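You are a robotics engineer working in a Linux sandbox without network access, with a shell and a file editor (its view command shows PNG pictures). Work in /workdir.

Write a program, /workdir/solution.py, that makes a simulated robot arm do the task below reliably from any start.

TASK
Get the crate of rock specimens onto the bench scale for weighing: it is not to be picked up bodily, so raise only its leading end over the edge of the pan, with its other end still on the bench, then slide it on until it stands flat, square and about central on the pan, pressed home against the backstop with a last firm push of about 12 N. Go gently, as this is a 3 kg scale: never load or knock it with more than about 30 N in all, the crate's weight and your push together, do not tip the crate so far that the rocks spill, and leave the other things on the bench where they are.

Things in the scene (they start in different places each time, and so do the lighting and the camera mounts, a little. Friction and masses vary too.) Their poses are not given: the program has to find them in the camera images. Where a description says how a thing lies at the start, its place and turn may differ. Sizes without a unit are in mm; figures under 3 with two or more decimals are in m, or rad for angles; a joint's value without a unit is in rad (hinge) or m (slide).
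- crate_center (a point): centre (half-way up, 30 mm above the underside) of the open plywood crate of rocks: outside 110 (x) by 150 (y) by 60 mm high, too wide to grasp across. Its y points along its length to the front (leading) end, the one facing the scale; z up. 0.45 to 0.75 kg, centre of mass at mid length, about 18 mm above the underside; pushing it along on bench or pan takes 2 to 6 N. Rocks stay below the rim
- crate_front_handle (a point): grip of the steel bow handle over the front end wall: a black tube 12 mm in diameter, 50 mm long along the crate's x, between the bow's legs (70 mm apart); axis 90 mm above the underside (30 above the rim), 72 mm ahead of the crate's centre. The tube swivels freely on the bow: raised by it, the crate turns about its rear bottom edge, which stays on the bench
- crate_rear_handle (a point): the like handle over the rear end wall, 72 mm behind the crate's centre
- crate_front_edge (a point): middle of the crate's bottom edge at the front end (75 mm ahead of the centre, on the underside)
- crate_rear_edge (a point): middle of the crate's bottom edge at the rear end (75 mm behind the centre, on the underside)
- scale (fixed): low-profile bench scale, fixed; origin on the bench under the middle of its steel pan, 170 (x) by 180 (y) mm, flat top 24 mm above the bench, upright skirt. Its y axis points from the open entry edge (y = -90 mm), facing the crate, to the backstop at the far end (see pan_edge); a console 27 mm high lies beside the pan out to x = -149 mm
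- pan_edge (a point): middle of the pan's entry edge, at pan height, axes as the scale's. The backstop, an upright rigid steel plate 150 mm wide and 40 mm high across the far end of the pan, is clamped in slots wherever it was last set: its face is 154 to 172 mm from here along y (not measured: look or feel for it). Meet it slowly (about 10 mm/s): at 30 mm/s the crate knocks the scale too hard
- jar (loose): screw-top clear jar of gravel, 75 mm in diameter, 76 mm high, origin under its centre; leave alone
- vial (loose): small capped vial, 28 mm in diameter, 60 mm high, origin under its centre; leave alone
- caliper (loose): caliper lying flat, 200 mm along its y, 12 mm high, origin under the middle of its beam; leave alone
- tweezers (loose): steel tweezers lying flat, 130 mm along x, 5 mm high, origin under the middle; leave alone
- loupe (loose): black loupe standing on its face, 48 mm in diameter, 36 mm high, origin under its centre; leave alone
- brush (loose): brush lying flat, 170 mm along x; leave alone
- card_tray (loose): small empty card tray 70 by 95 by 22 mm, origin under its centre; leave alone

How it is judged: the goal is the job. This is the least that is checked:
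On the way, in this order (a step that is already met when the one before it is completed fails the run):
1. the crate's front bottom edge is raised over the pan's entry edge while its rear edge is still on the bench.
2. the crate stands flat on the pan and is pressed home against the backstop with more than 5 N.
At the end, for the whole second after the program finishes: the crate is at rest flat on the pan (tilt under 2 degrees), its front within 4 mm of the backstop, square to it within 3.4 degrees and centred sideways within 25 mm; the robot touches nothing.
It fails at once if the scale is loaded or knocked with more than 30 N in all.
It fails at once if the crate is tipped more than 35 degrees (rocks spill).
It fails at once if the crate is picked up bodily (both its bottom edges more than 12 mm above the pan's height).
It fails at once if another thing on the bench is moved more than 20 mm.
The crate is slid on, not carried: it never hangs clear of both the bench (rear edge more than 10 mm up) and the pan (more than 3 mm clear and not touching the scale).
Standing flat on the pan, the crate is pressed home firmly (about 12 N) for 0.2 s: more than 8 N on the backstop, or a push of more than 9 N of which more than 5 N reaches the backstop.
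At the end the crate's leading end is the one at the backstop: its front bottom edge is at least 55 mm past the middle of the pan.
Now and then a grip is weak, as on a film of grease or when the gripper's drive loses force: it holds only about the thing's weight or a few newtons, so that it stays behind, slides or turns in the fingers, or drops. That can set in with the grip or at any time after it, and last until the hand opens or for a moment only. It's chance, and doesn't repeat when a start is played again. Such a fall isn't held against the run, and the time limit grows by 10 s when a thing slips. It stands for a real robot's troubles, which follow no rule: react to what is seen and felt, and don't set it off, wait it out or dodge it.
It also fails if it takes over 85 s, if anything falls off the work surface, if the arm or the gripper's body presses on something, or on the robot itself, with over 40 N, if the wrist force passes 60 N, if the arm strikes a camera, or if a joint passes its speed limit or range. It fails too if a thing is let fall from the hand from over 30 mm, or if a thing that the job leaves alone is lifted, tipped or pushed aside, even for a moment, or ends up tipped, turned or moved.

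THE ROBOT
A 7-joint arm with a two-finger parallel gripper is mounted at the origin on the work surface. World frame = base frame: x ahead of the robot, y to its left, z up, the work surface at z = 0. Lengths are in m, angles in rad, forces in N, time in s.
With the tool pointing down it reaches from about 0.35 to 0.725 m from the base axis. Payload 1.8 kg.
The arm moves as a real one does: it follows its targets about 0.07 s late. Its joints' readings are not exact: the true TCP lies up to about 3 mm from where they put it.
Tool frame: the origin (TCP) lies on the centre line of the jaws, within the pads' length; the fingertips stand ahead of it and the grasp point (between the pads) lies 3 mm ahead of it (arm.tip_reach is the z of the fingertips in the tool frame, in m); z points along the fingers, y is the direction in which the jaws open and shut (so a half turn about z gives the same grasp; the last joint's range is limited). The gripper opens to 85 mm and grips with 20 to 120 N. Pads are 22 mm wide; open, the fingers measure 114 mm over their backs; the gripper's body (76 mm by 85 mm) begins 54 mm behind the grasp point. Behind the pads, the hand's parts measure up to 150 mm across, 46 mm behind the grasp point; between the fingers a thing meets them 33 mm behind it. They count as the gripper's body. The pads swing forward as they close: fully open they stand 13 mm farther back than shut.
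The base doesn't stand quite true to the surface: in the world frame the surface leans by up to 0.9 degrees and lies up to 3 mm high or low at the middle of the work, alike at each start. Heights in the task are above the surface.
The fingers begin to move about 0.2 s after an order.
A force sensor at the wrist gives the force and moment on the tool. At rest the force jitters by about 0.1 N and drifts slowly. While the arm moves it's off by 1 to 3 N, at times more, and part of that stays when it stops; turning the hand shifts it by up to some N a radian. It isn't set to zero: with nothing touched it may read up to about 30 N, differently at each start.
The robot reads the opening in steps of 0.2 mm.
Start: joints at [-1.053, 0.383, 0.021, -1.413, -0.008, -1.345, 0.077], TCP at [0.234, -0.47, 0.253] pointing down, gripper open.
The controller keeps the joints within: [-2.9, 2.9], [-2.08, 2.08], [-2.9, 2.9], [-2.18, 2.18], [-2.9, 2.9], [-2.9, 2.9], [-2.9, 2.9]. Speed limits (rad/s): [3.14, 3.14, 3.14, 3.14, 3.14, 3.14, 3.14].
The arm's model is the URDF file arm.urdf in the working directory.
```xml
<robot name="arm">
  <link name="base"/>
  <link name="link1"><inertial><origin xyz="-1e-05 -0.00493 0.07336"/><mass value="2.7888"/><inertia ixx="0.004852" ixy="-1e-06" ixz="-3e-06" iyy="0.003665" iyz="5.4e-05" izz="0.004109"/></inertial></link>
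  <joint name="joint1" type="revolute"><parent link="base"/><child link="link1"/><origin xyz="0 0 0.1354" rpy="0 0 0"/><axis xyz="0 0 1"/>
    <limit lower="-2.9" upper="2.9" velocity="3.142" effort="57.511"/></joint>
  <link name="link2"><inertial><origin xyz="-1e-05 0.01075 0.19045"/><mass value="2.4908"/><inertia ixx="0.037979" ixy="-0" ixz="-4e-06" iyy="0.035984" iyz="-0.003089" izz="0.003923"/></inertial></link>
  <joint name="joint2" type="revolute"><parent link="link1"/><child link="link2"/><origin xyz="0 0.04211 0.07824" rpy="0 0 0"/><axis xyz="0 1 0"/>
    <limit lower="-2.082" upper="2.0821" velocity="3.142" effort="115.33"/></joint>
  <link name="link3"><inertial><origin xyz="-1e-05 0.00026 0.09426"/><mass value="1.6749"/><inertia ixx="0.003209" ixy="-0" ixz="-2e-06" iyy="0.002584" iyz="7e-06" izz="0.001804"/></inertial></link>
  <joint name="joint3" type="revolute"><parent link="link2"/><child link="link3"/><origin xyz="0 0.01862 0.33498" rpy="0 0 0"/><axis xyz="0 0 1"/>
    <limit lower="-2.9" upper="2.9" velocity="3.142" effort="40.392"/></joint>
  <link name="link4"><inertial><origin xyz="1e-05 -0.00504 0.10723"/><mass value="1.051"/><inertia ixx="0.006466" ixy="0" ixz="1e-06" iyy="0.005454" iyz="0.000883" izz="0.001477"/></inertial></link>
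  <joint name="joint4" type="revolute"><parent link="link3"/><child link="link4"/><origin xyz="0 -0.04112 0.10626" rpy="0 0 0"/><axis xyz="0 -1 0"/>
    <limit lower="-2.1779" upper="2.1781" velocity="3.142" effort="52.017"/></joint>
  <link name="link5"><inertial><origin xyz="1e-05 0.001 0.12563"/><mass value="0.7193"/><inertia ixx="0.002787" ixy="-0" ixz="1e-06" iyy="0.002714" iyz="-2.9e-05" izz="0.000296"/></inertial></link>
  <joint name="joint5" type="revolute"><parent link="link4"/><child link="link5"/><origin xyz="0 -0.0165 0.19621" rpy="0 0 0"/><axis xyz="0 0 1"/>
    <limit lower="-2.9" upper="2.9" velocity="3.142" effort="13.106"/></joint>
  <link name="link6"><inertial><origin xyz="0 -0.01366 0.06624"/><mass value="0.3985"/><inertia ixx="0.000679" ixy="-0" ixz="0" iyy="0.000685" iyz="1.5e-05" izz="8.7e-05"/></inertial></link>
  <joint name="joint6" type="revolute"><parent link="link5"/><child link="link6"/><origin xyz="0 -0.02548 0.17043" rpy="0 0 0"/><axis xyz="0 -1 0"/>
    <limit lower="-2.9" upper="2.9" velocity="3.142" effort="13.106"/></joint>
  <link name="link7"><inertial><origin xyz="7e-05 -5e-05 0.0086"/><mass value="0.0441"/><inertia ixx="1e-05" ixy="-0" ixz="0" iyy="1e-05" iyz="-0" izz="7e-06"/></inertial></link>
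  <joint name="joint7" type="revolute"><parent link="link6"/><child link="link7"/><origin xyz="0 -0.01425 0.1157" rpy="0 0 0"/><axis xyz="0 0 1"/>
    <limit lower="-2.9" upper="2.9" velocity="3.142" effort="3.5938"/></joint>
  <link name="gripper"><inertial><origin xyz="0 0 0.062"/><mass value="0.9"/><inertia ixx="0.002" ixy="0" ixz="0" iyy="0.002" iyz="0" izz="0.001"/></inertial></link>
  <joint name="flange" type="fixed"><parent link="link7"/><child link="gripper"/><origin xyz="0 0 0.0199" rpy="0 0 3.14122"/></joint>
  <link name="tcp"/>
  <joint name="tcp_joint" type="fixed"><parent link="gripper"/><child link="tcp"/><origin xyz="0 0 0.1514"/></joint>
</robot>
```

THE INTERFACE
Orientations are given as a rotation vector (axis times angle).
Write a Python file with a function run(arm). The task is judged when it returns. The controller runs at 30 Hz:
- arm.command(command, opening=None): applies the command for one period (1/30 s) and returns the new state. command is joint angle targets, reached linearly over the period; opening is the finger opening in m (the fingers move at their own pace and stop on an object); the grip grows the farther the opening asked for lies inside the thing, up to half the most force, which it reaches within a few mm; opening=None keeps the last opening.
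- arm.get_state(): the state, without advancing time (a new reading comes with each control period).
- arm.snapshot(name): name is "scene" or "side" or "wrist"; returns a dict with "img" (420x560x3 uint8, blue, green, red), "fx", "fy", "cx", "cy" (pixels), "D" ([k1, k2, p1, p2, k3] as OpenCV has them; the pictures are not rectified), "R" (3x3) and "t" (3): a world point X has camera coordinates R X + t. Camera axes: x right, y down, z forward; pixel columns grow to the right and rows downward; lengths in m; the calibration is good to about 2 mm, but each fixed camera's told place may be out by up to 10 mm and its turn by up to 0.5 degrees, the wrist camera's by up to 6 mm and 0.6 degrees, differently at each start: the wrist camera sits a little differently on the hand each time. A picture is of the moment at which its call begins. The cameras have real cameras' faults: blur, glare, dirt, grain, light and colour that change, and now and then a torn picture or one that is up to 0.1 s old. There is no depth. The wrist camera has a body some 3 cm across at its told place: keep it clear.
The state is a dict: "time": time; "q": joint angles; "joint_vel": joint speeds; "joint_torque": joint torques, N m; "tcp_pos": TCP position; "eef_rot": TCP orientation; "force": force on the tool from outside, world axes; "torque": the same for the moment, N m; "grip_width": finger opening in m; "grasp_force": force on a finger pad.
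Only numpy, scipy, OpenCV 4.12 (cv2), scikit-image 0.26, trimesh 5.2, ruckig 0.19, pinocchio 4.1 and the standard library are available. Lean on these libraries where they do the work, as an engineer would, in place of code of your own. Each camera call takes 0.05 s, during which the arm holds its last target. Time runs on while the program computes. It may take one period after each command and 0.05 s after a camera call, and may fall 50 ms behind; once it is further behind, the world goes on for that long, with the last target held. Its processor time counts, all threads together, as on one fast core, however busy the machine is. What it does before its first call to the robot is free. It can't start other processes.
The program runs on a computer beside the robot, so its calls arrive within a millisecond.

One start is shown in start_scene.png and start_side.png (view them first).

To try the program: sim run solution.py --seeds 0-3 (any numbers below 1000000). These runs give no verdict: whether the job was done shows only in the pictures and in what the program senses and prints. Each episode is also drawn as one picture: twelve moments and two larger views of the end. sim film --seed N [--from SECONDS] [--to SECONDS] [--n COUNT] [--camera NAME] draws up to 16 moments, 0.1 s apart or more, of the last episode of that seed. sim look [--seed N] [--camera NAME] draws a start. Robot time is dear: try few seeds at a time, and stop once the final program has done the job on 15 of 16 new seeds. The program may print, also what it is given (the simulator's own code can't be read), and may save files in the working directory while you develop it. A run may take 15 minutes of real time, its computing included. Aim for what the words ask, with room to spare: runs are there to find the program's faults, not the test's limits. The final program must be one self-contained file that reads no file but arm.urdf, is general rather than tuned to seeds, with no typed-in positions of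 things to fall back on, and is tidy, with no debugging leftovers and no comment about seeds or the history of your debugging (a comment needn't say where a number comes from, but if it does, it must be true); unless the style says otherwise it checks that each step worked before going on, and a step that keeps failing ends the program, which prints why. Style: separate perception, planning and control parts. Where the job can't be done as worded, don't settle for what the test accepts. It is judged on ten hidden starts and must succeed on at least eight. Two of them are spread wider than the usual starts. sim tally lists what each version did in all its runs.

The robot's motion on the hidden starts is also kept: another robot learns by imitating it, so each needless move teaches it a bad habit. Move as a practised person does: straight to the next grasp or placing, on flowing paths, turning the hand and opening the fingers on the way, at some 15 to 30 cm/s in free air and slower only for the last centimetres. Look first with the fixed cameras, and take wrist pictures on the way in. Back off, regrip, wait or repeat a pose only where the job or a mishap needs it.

```bash
cd /workdir; ls -la; sim --help; cat arm.urdf | head -5; nproc; python3 -V
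```

View /workdir/start_scene.png

View /workdir/start_side.png

```text
total 684
drwxr-xr-x  3 agent agent   4096 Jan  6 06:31 .
drwxr-xr-x 23 root  root    4096 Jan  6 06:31 ..
-rw-r--r--  1 agent agent   3451 Jan  1  1970 arm.urdf
drwxr-xr-x  2 agent agent   4096 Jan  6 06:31 pics
-rw-r--r--  1 agent agent 356731 Jan  1  1970 start_scene.png
-rw-r--r--  1 agent agent 320590 Jan  1  1970 start_side.png
usage: sim [-h] {run,look,film,tally} ...

positional arguments:
  {run,look,film,tally}

options:
  -h, --help            show this help message and exit
<robot name="arm">
  <link name="base"/>
  <link name="link1"><inertial><origin xyz="-1e-05 -0.00493 0.07336"/><mass value="2.7888"/><inertia ixx="0.004852" ixy="-1e-06" ixz="-3e-06" iyy="0.003665" iyz="5.4e-05" izz="0.004109"/></inertial></link>
  <joint name="joint1" type="revolute"><parent link="base"/><child link="link1"/><origin xyz="0 0 0.1354" rpy="0 0 0"/><axis xyz="0 0 1"/>
    <limit lower="-2.9" upper="2.9" velocity="3.142" effort="57.511"/></joint>
4
Python 3.13.15
```

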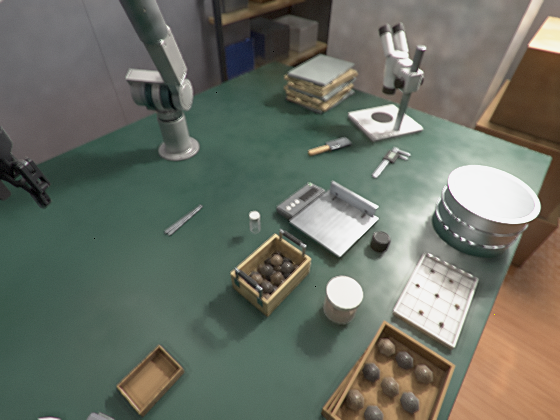

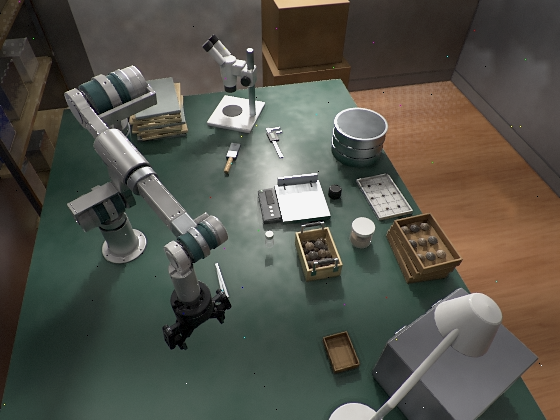

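```bash
cd /workdir; ls pics; for c in run look film tally; do sim $c --help; done; sim tally
```

```text
usage: sim run [-h] [--seeds SEEDS] [--film] program

positional arguments:
  program

options:
  -h, --help     show this help message and exit
  --seeds SEEDS
  --film
usage: sim look [-h] [--seed SEED] [--camera CAMERA]

options:
  -h, --help       show this help message and exit
  --seed SEED
  --camera CAMERA
usage: sim film [-h] [--seed SEED] [--from START] [--to STOP] [--n N]
                [--camera CAMERA]

options:
  -h, --help       show this help message and exit
  --seed SEED
  --from START
  --to STOP
  --n N
  --camera CAMERA
usage: sim tally [-h] [program]

positional arguments:
  program

options:
  -h, --help  show this help message and exit
no runs yet
```

```bash
cd /workdir; mkdir -p data; cat > cap.py <<'E'
import pickle, os, numpy as np
def run(arm):
    s=arm.get_state()
    d={'state':s}
    for n in ('scene','side','wrist'):
        d[n]=[arm.snapshot(n) for _ in range(2)]
    i=0
    while os.path.exists(f'data/cap{i}.pkl'): i+=1
    pickle.dump(d,open(f'data/cap{i}.pkl','wb'))
    np.set_printoptions(precision=4,suppress=True)
    print(i,s,arm.tip_reach,[a for a in dir(arm) if a[0]!='_'])
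    for n in ('scene','side','wrist'):
        c=d[n][0]; print(n,{k:v for k,v in c.items() if k!='img'}, -np.array(c['R']).T@c['t'])
E
time sim run cap.py --seeds 0-1; ls data pics
```

```text
seed 0: ran (1.6 s)
  peaks (forces smoothed over 0.04 s; joint_speed as a share of its limit): {'wrist_N': 0.35, 'joint_speed': 0.01}
  printed:
    1 {'time': 0.0, 'q': array([-1.0553,  0.3833,  0.0255, -1.4139,  0.0029, -1.3455,  0.0774]), 'joint_vel': array([-0.001 , -0.0016, -0.0005, -0.0011,  0.0369,  0.0006,  0.0004]), 'joint_torque': array([  0.2756, -22.2942,  -0.658 ,  10.9004,  -0.374 ,  -0.0774,
             0.0635]), 'tcp_pos': array([ 0.2376, -0.4677,  0.2526]), 'eef_rot': array([-2.6608,  1.6486, -0.0074]), 'force': array([  3.3433,   6.3991, -10.7167]), 'torque': array([ 0.1932, -0.0091,  0.0526]), 'grasp_force': 0.0, 'grip_width': 0.085374} 0.022 ['IKError', 'command', 'get_state', 'snapshot', 'tip_reach']
    scene {'fx': 320.88875, 'fy': 320.94125, 'cx': 280.62, 'cy': 202.71, 'D': array([-0.0328,  0.0366, -0.0002,  0.    , -0.0126]), 'R': array([[ 0.8028,  0.5961, -0.0123],
           [ 0.4231, -0.5842, -0.6926],
           [-0.4201,  0.5509, -0.7212]]), 't': array([-0.3973, -0.1707,  1.1057])} [ 0.8556 -0.472   0.6743]
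    side {'fx': 403.42750000000007, 'fy': 403.2991666666667, 'cx': 281.775, 'cy': 209.22583333333333, 'D': array([ 0.0076, -0.0499, -0.0001, -0.0005,  0.0331]), 'R': array([[ 0.9748, -0.2231, -0.0045],
           [-0.1708, -0.7327, -0.6587],
           [ 0.1436,  0.6429, -0.7524]]), 't': array([-0.5112,  0.1202,  1.3036])} [ 0.3316 -0.8641  1.0576]
    wrist {'fx': 343.5075, 'fy': 342.60625, 'cx': 277.67125000000004, 'cy': 212.4225, 'D': array([-0.0511,  0.0548, -0.    ,  0.0004, -0.0177]), 'R': array([[-0.8957, -0.4444, -0.0135],
           [-0.4294,  0.8569,  0.2854],
           [-0.1153,  0.2614, -0.9583]]), 't': array([0.0317, 0.4664, 0.5288])} [ 0.2896 -0.5238  0.3741]
seed 1: ran (1.6 s)
  peaks (forces smoothed over 0.04 s; joint_speed as a share of its limit): {'wrist_N': 0.35, 'joint_speed': 0.01}
  printed:
    0 {'time': 0.0, 'q': array([-1.0553,  0.3833,  0.0255, -1.4139,  0.0029, -1.3455,  0.0774]), 'joint_vel': array([-0.0007, -0.001 ,  0.0028,  0.0004,  0.0371, -0.0007,  0.0009]), 'joint_torque': array([  0.2848, -22.2253,  -0.6249,  10.9825,  -0.3126,  -0.0509,
             0.0625]), 'tcp_pos': array([ 0.2376, -0.4677,  0.2526]), 'eef_rot': array([-2.6608,  1.6486, -0.0074]), 'force': array([ 0.9456, -6.1195, -2.764 ]), 'torque': array([ 0.0178, -0.0065,  0.0003]), 'grasp_force': 0.0, 'grip_width': 0.085374} 0.022 ['IKError', 'command', 'get_state', 'snapshot', 'tip_reach']
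    scene {'fx': 320.88875, 'fy': 320.94125, 'cx': 280.62, 'cy': 202.71, 'D': array([-0.0328,  0.0366, -0.0002,  0.    , -0.0126]), 'R': array([[ 0.814 ,  0.5809, -0.0047],
           [ 0.3955, -0.5601, -0.7279],
           [-0.4255,  0.5906, -0.6857]]), 't': array([-0.4107, -0.1558,  1.0903])} [ 0.8598 -0.4927  0.6322]
    side {'fx': 403.42750000000007, 'fy': 403.2991666666667, 'cx': 281.775, 'cy': 209.22583333333333, 'D': array([ 0.0076, -0.0499, -0.0001, -0.0005,  0.0331]), 'R': array([[ 0.9677, -0.2508, -0.0262],
           [-0.2072, -0.7318, -0.6492],
           [ 0.1437,  0.6337, -0.7601]]), 't': array([-0.5058,  0.1429,  1.3062])} [ 0.3314 -0.85    1.0724]
    wrist {'fx': 343.5075, 'fy': 342.60625, 'cx': 277.67125000000004, 'cy': 212.4225, 'D': array([-0.0511,  0.0548, -0.    ,  0.0004, -0.0177]), 'R': array([[-0.8957, -0.4444, -0.0135],
           [-0.4294,  0.8569,  0.2854],
           [-0.1153,  0.2614, -0.9583]]), 't': array([0.0317, 0.4664, 0.5288])} [ 0.2896 -0.5238  0.3741]
2 run
data:
cap0.pkl
cap1.pkl

pics:

real	0m5.110s
user	0m0.024s
sys	0m0.008s
```

```bash
cd /workdir; rm data/*; sim run cap.py --seeds 0-15 | grep -E "^seed|^    [0-9]+ " | cut -c1-40 | paste - - ; cat > mont.py <<'E'
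import pickle,cv2,numpy as np
def proj(c,X):
    return cv2.projectPoints(np.array(X,float).reshape(-1,3),cv2.Rodrigues(c['R'])[0],c['t'],np.array([[c['fx'],0,c['cx']],[0,c['fy'],c['cy']],[0,0,1]]),c['D'])[0].reshape(-1,2)
for n in ('scene','side'):
    T=[]
    for i in range(16):
        c=pickle.load(open(f'data/cap{i}.pkl','rb'))[n][0]
        u,v=proj(c,[.56,-.02,0])[0].astype(int)
        t=cv2.resize(c['img'][v-110:v+90,u-110:u+110],None,fx=2,fy=2,interpolation=cv2.INTER_CUBIC)
        cv2.putText(t,str(i),(5,20),0,.7,(0,255,255),2);T.append(t)
    cv2.imwrite(f'm_{n}.png',np.vstack([np.hstack(T[4*r:4*r+4]) for r in range(4)]))
cv2.imwrite('w.png',pickle.load(open(f'data/cap0.pkl','rb'))['wrist'][0]['img'])
E
python3 mont.py
```

View /workdir/m_scene.png

View /workdir/m_side.png

View /workdir/w.png

```text
seed 0: ran (1.6 s)	    1 {'time': 0.0, 'q': array([-1.0553,
seed 1: ran (1.6 s)	    0 {'time': 0.0, 'q': array([-1.0553,
seed 2: ran (1.6 s)	    2 {'time': 0.0, 'q': array([-1.0553,
seed 3: ran (1.6 s)	    3 {'time': 0.0, 'q': array([-1.0553,
seed 4: ran (1.6 s)	    4 {'time': 0.0, 'q': array([-1.0553,
seed 5: ran (1.6 s)	    5 {'time': 0.0, 'q': array([-1.0553,
seed 6: ran (1.6 s)	    6 {'time': 0.0, 'q': array([-1.0553,
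seed 7: ran (1.6 s)	    7 {'time': 0.0, 'q': array([-1.0553,
seed 8: ran (1.6 s)	    9 {'time': 0.0, 'q': array([-1.0553,
seed 9: ran (1.6 s)	    8 {'time': 0.0, 'q': array([-1.0553,
seed 10: ran (1.6 s)	    10 {'time': 0.0, 'q': array([-1.0553
seed 11: ran (1.6 s)	    11 {'time': 0.0, 'q': array([-1.0553
seed 12: ran (1.6 s)	    12 {'time': 0.0, 'q': array([-1.0553
seed 13: ran (1.6 s)	    13 {'time': 0.0, 'q': array([-1.0553
seed 14: ran (1.6 s)	    14 {'time': 0.0, 'q': array([-1.0553
seed 15: ran (1.6 s)	    15 {'time': 0.0, 'q': array([-1.0553
```

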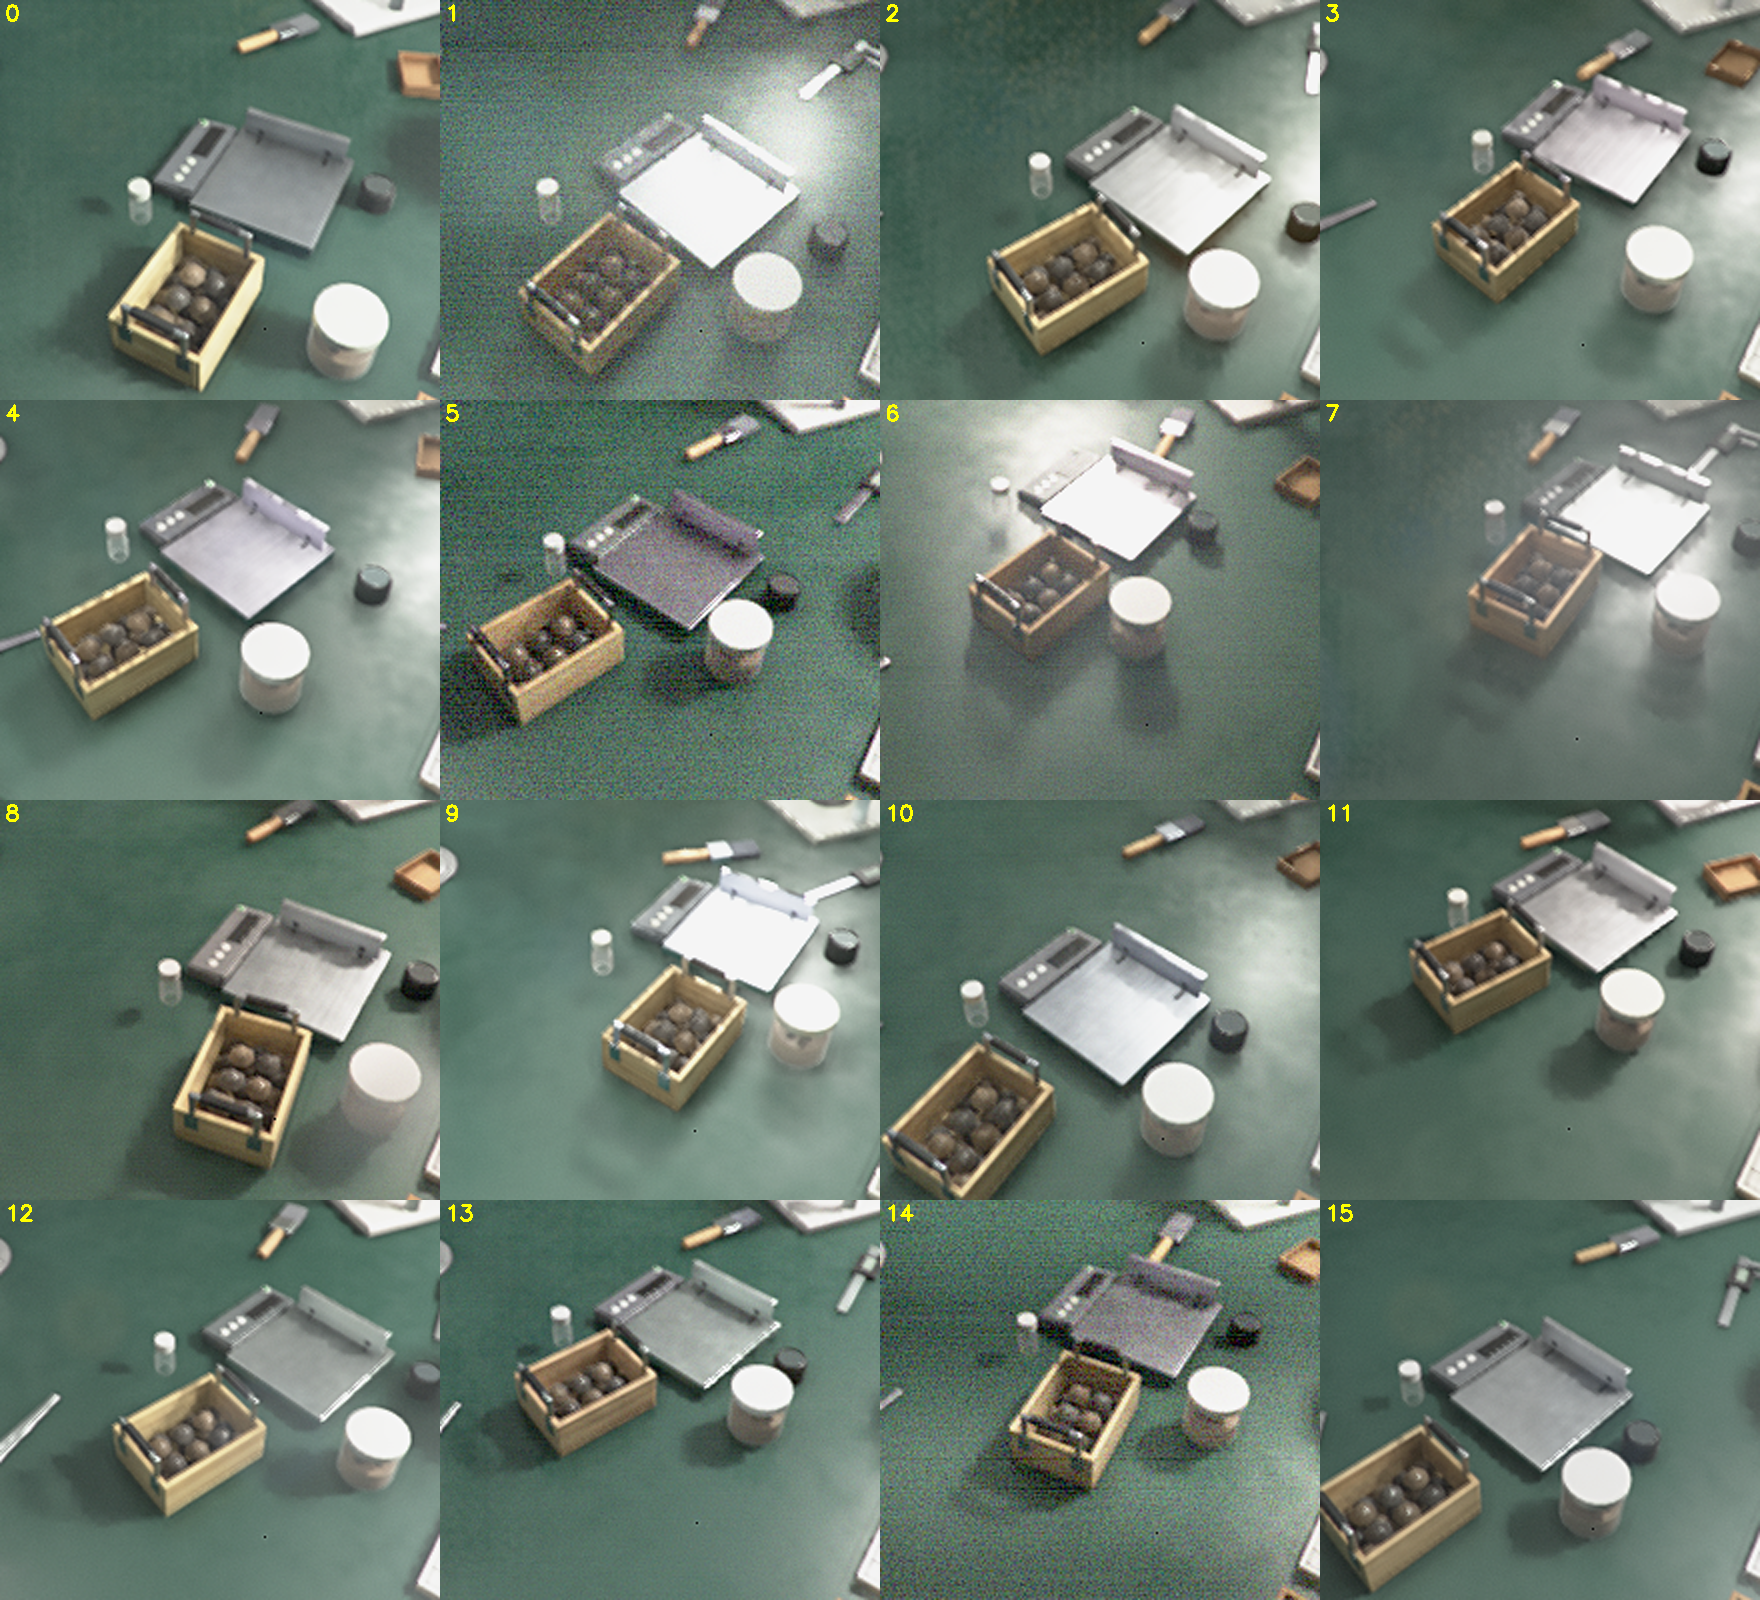

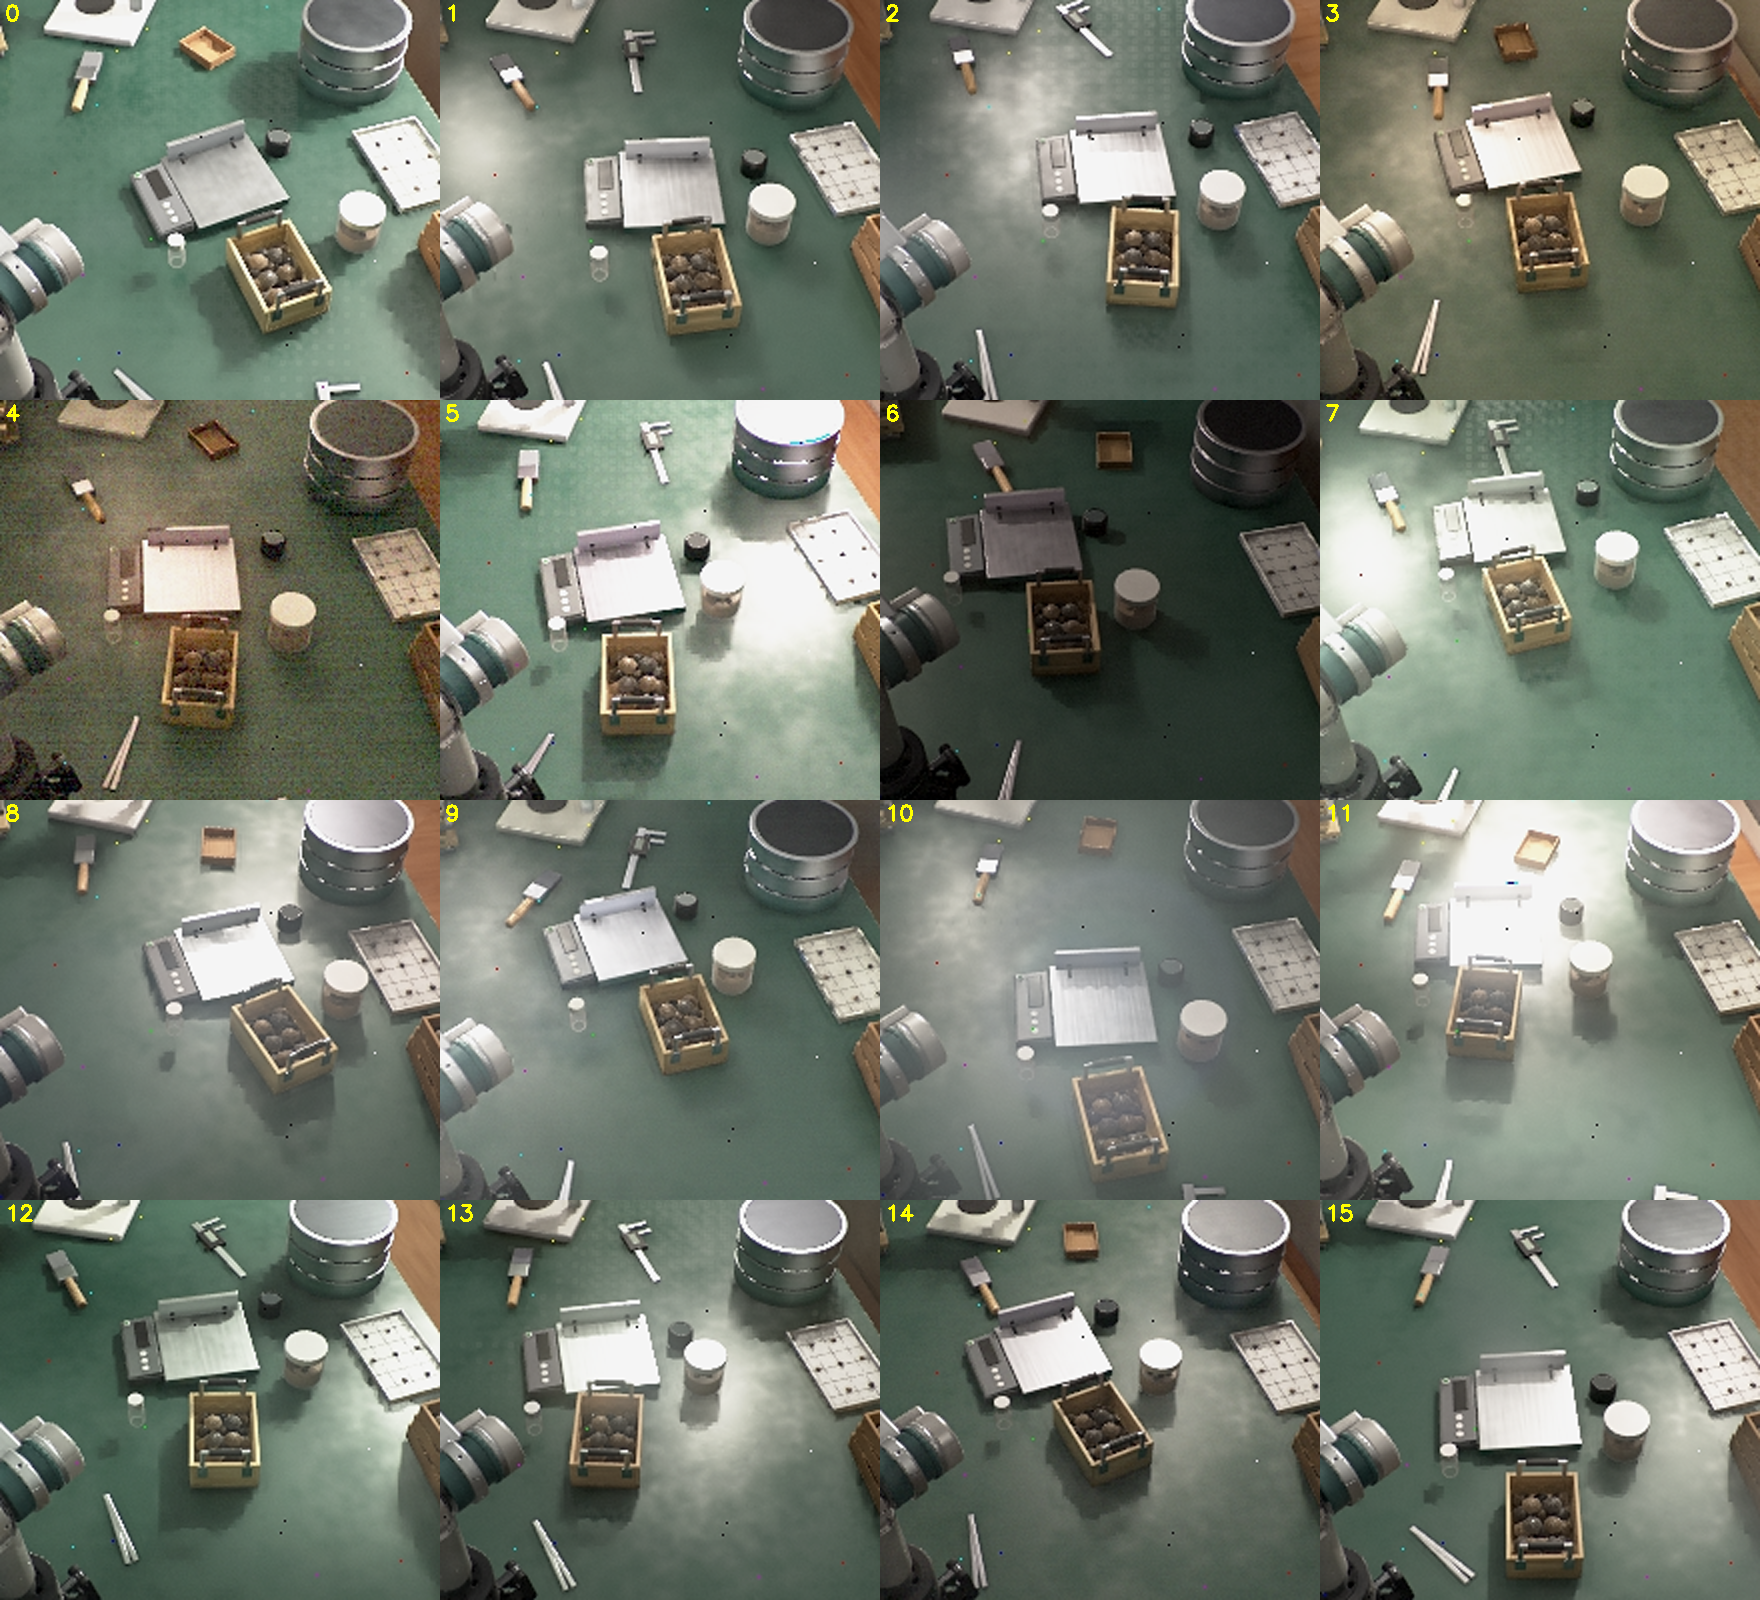

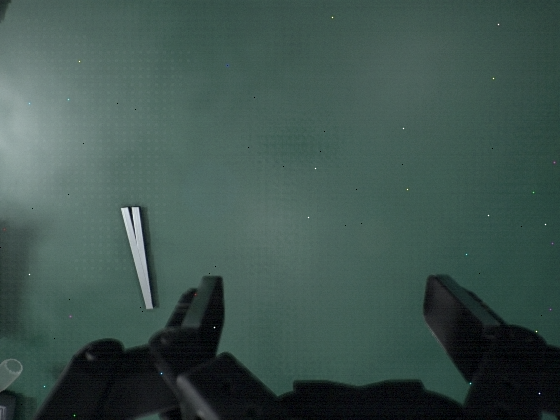

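```bash
cd /workdir; cat > cap2.py <<'E'
import pickle, os, numpy as np, pinocchio as pin
from scipy.spatial.transform import Rotation as Ro
m=pin.buildModelFromUrdf('arm.urdf'); d=m.createData(); f=m.getFrameId('tcp')
def ik(q,p,R):
    q=q.copy()
    for _ in range(100):
        pin.framesForwardKinematics(m,d,q); T=d.oMf[f]
        e=np.r_[p-T.translation,pin.log3(R@T.rotation.T)]
        J=pin.computeFrameJacobian(m,d,q,f,pin.LOCAL_WORLD_ALIGNED)
        k=[0,1,3,4,5,6]
        q[k]+=.5*np.linalg.solve(J[:,k],e)
    return q
def down(y,t=0): return Ro.from_euler('z',y).as_matrix()@Ro.from_euler('y',t).as_matrix()@np.diag([1,-1,-1.])
def run(arm):
    s=arm.get_state(); q=s['q']; out=[];log=[]
    out.append({n:arm.snapshot(n) for n in ('scene','side','wrist')}|{'state':s})
    for p,R,o in [([.56,-.05,.22],down(.2),.04),([.56,.07,.16],down(.2),.04),([.56,-.1,.15],down(.2),.012),([.56,-.18,.15],down(.2-1.57,.52),.04),([.56,-.03,.13],down(.2-1.57,.52),.04)]:
        q1=ik(q,np.array(p),R); print(q1.round(2))
        for i in range(70):
            u=min(1,(i+1)/50); u=u**3*(10-15*u+6*u*u); c=q+(q1-q)*u
            s=arm.command(c,o); log.append((c,s))
        q=q1
        print((s['tcp_pos']-p).round(4),(s['q']-q).round(4),s['force'].round(2),s['grip_width'])
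        out.append({n:arm.snapshot(n) for n in ('scene','side','wrist')}|{'state':s})
    pickle.dump((out,log),open('data/close.pkl','wb'))
E
sim run cap2.py --seeds 3; python3 -c "
import pickle,cv2,numpy as np
o,l=pickle.load(open('data/close.pkl','rb'))
T=[cv2.resize(x['wrist']['img'],None,fx=1.6,fy=1.6,interpolation=cv2.INTER_CUBIC) for x in o[1:]]+[cv2.resize(o[4]['scene']['img'],None,fx=1.6,fy=1.6,interpolation=cv2.INTER_CUBIC)]
cv2.imwrite('w.png',np.vstack([np.hstack(T[i:i+2]) for i in (0,2,4)]))
np.set_printoptions(precision=2,suppress=True)
for c,s in l[::5]: print(round(s['time'],2),s['force'],s['torque'],round(s['grip_width'],4))
"
```

View /workdir/w.png

```text
seed 3: ran (13.87 s)
  peaks (forces smoothed over 0.04 s; joint_speed as a share of its limit): {'wrist_N': 1.86, 'joint_speed': 0.43}
  printed:
    [-0.04  0.48  0.03 -1.35 -0.01 -1.3  -0.21]
    [-0.001  -0.0018  0.0001] [-0.0032 -0.0001  0.      0.0001 -0.0001 -0.0029 -0.0003] [ 2.75 -0.17  0.03] 0.040014
    [ 0.17  0.53  0.03 -1.44 -0.01 -1.16  0.  ]
    [ 0.0001 -0.0004  0.0001] [-0.0001 -0.0001 -0.0001  0.0001 -0.0009  0.      0.0002] [2.67 0.25 0.14] 0.040014
    [-0.13  0.55  0.03 -1.44 -0.01 -1.15 -0.3 ]
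    [-0.0002  0.0004 -0.0001] [ 0.0003 -0.     -0.0001 -0.0004  0.0007 -0.0003 -0.0005] [2.81 0.23 0.1 ] 0.011988
    [-0.46  0.81  0.03 -1.04  0.39 -1.61  0.88]
    [ 0.     -0.0002 -0.0001] [-0.0003  0.0002 -0.0001  0.0001  0.0002  0.0002  0.0006] [ 3.02 -0.12  0.38] 0.040014
    [-0.24  0.7   0.03 -1.3   0.46 -1.39  1.01]
    [-0.     -0.0001 -0.0001] [-0.0001  0.      0.0004 -0.     -0.0007  0.0001  0.    ] [ 3.22  0.01 -0.06] 0.040014
seed 3 drawn, picture: /workdir/pics/film_19_3.png
1 run
0.18 [ 2.8  -0.18  0.47] [-0.   -0.03  0.04] 0.0854
0.35 [ 1.92 -0.29 -0.28] [-0.03  0.03  0.02] 0.0854
0.52 [-0.05 -1.74  1.41] [-0.01  0.13  0.01] 0.0638
0.68 [2.38 1.34 0.42] [-0.04  0.    0.02] 0.0405
0.85 [ 3.33  5.29 -1.5 ] [-0.05 -0.02  0.02] 0.04
1.02 [ 4.47  3.13 -0.07] [ 0.01 -0.11  0.01] 0.04
1.18 [ 4.77 -1.13 -1.38] [ 0.01 -0.09 -0.  ] 0.04
1.35 [3.15 0.53 3.32] [ 0.16 -0.13  0.01] 0.04
1.52 [ 1.81 -0.06 -1.32] [ 0.08 -0.08  0.  ] 0.04
1.68 [4.49 1.26 1.07] [ 0.08 -0.05 -0.01] 0.04
1.85 [ 2.84 -0.51  0.26] [ 0.02 -0.06  0.  ] 0.04
2.02 [2.78 0.7  0.44] [ 0.02 -0.05  0.  ] 0.04
2.18 [ 2.77  0.24 -0.25] [ 0.03 -0.05  0.01] 0.04
2.35 [ 2.91 -0.23  0.16] [-0.02 -0.04  0.01] 0.04
2.67 [ 3.06  0.39 -0.69] [ 0.02 -0.04 -0.  ] 0.04
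2.83 [2.89 0.14 0.23] [ 0.01 -0.05 -0.01] 0.04
3.0 [ 2.53 -0.15 -0.22] [-0.   -0.05  0.  ] 0.04
3.17 [ 2.45  0.49 -0.28] [ 0.   -0.05 -0.02] 0.04
3.33 [ 3.6  -1.72 -0.05] [ 0.   -0.05 -0.01] 0.04
3.5 [ 2.2  -0.57  0.46] [ 0.01 -0.06 -0.01] 0.04
3.67 [ 3.29 -0.14  0.78] [ 0.01 -0.05 -0.01] 0.04
3.83 [ 3.52  1.03 -0.07] [ 0.02 -0.04  0.  ] 0.04
4.0 [ 3.17 -0.79  0.66] [ 0.02 -0.04 -0.  ] 0.04
4.17 [ 3.21 -0.04 -0.03] [ 0.01 -0.07 -0.01] 0.04
4.33 [ 2.67 -0.2  -0.11] [ 0.01 -0.05 -0.  ] 0.04
4.5 [ 2.33 -0.4  -0.05] [-0.04 -0.02 -0.02] 0.04
4.67 [2.93 0.09 0.46] [ 0.   -0.04 -0.01] 0.04
4.83 [ 2.74  0.56 -0.26] [ 0.02 -0.05  0.01] 0.04
5.15 [2.84 0.18 0.01] [ 0.02 -0.04  0.  ] 0.04
5.32 [ 3.02 -0.04  0.3 ] [ 0.02 -0.06  0.01] 0.04
5.48 [2.71 1.71 0.38] [ 0.12 -0.04 -0.01] 0.0167
5.65 [3.25 0.7  1.23] [ 0.03 -0.04 -0.02] 0.012
5.82 [ 3.65  0.07 -0.63] [ 0.03 -0.07  0.  ] 0.012
5.98 [2.17 0.59 0.06] [ 0.02 -0.06 -0.  ] 0.012
6.15 [ 2.22 -0.84 -0.56] [ 0.01 -0.07  0.  ] 0.012
6.32 [ 2.    0.58 -0.42] [ 0.02 -0.05  0.  ] 0.012
6.48 [ 2.93 -0.19  0.64] [ 0.01 -0.06 -0.01] 0.012
6.65 [ 3.09  0.74 -0.24] [-0.01 -0.05  0.  ] 0.012
6.82 [2.85 0.02 0.25] [ 0.   -0.05  0.02] 0.012
6.98 [2.81 0.24 0.11] [ 0.01 -0.05  0.  ] 0.012
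7.15 [ 2.99 -0.01 -0.1 ] [ 0.01 -0.05  0.01] 0.012
7.32 [ 2.66 -0.03  0.08] [ 0.01 -0.06  0.  ] 0.012
7.63 [ 3.    0.18 -0.07] [ 0.01 -0.05  0.  ] 0.012
7.8 [ 2.49 -0.87  0.35] [ 0.02 -0.06 -0.01] 0.012
7.97 [2.31 0.28 0.73] [ 0.   -0.05  0.02] 0.0353
8.13 [ 1.88 -1.16  0.45] [-0.04 -0.06  0.01] 0.04
8.3 [1.51 1.43 2.49] [-0.04 -0.09 -0.01] 0.04
8.47 [3.95 0.14 0.99] [-0.12 -0.12 -0.  ] 0.04
8.63 [3.12 0.69 0.66] [-0.19 -0.14  0.01] 0.04
8.8 [ 1.8  -0.93 -0.04] [-0.31 -0.09  0.04] 0.04
8.97 [ 4.74 -0.91 -1.02] [-0.32 -0.11  0.02] 0.04
9.13 [ 3.35 -0.18 -0.79] [-0.32 -0.13  0.01] 0.04
9.3 [ 2.95 -0.24  0.62] [-0.29 -0.12 -0.  ] 0.04
9.47 [ 2.97 -0.34  0.47] [-0.31 -0.11 -0.  ] 0.04
9.63 [ 2.73 -0.12  0.21] [-0.32 -0.12  0.01] 0.04
9.8 [2.87 0.02 0.27] [-0.31 -0.13  0.01] 0.04
10.12 [3.03 0.33 0.03] [-0.29 -0.13 -0.01] 0.04
10.28 [ 3.07 -0.74  0.33] [-0.32 -0.12  0.01] 0.04
10.45 [ 2.   -0.45 -0.68] [-0.33 -0.13  0.01] 0.04
10.62 [ 2.96 -1.57 -1.05] [-0.32 -0.13  0.01] 0.04
10.78 [ 1.99  0.74 -0.89] [-0.32 -0.13  0.01] 0.04
10.95 [ 3.64  0.32 -0.11] [-0.3  -0.13  0.  ] 0.04
11.12 [ 3.64  0.79 -0.96] [-0.29 -0.13 -0.  ] 0.04
11.28 [ 2.59  0.15 -0.6 ] [-0.29 -0.13  0.01] 0.04
11.45 [1.84 0.12 0.1 ] [-0.3  -0.14  0.  ] 0.04
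11.62 [ 3.19 -0.05 -0.19] [-0.32 -0.13  0.02] 0.04
11.78 [ 2.65  0.03 -0.22] [-0.3  -0.14 -0.  ] 0.04
11.95 [ 3.16 -0.1  -0.48] [-0.36 -0.08  0.04] 0.04
12.12 [3.21 0.35 0.51] [-0.31 -0.13  0.01] 0.04
12.28 [2.98 0.12 0.52] [-0.3  -0.12 -0.01] 0.04
```

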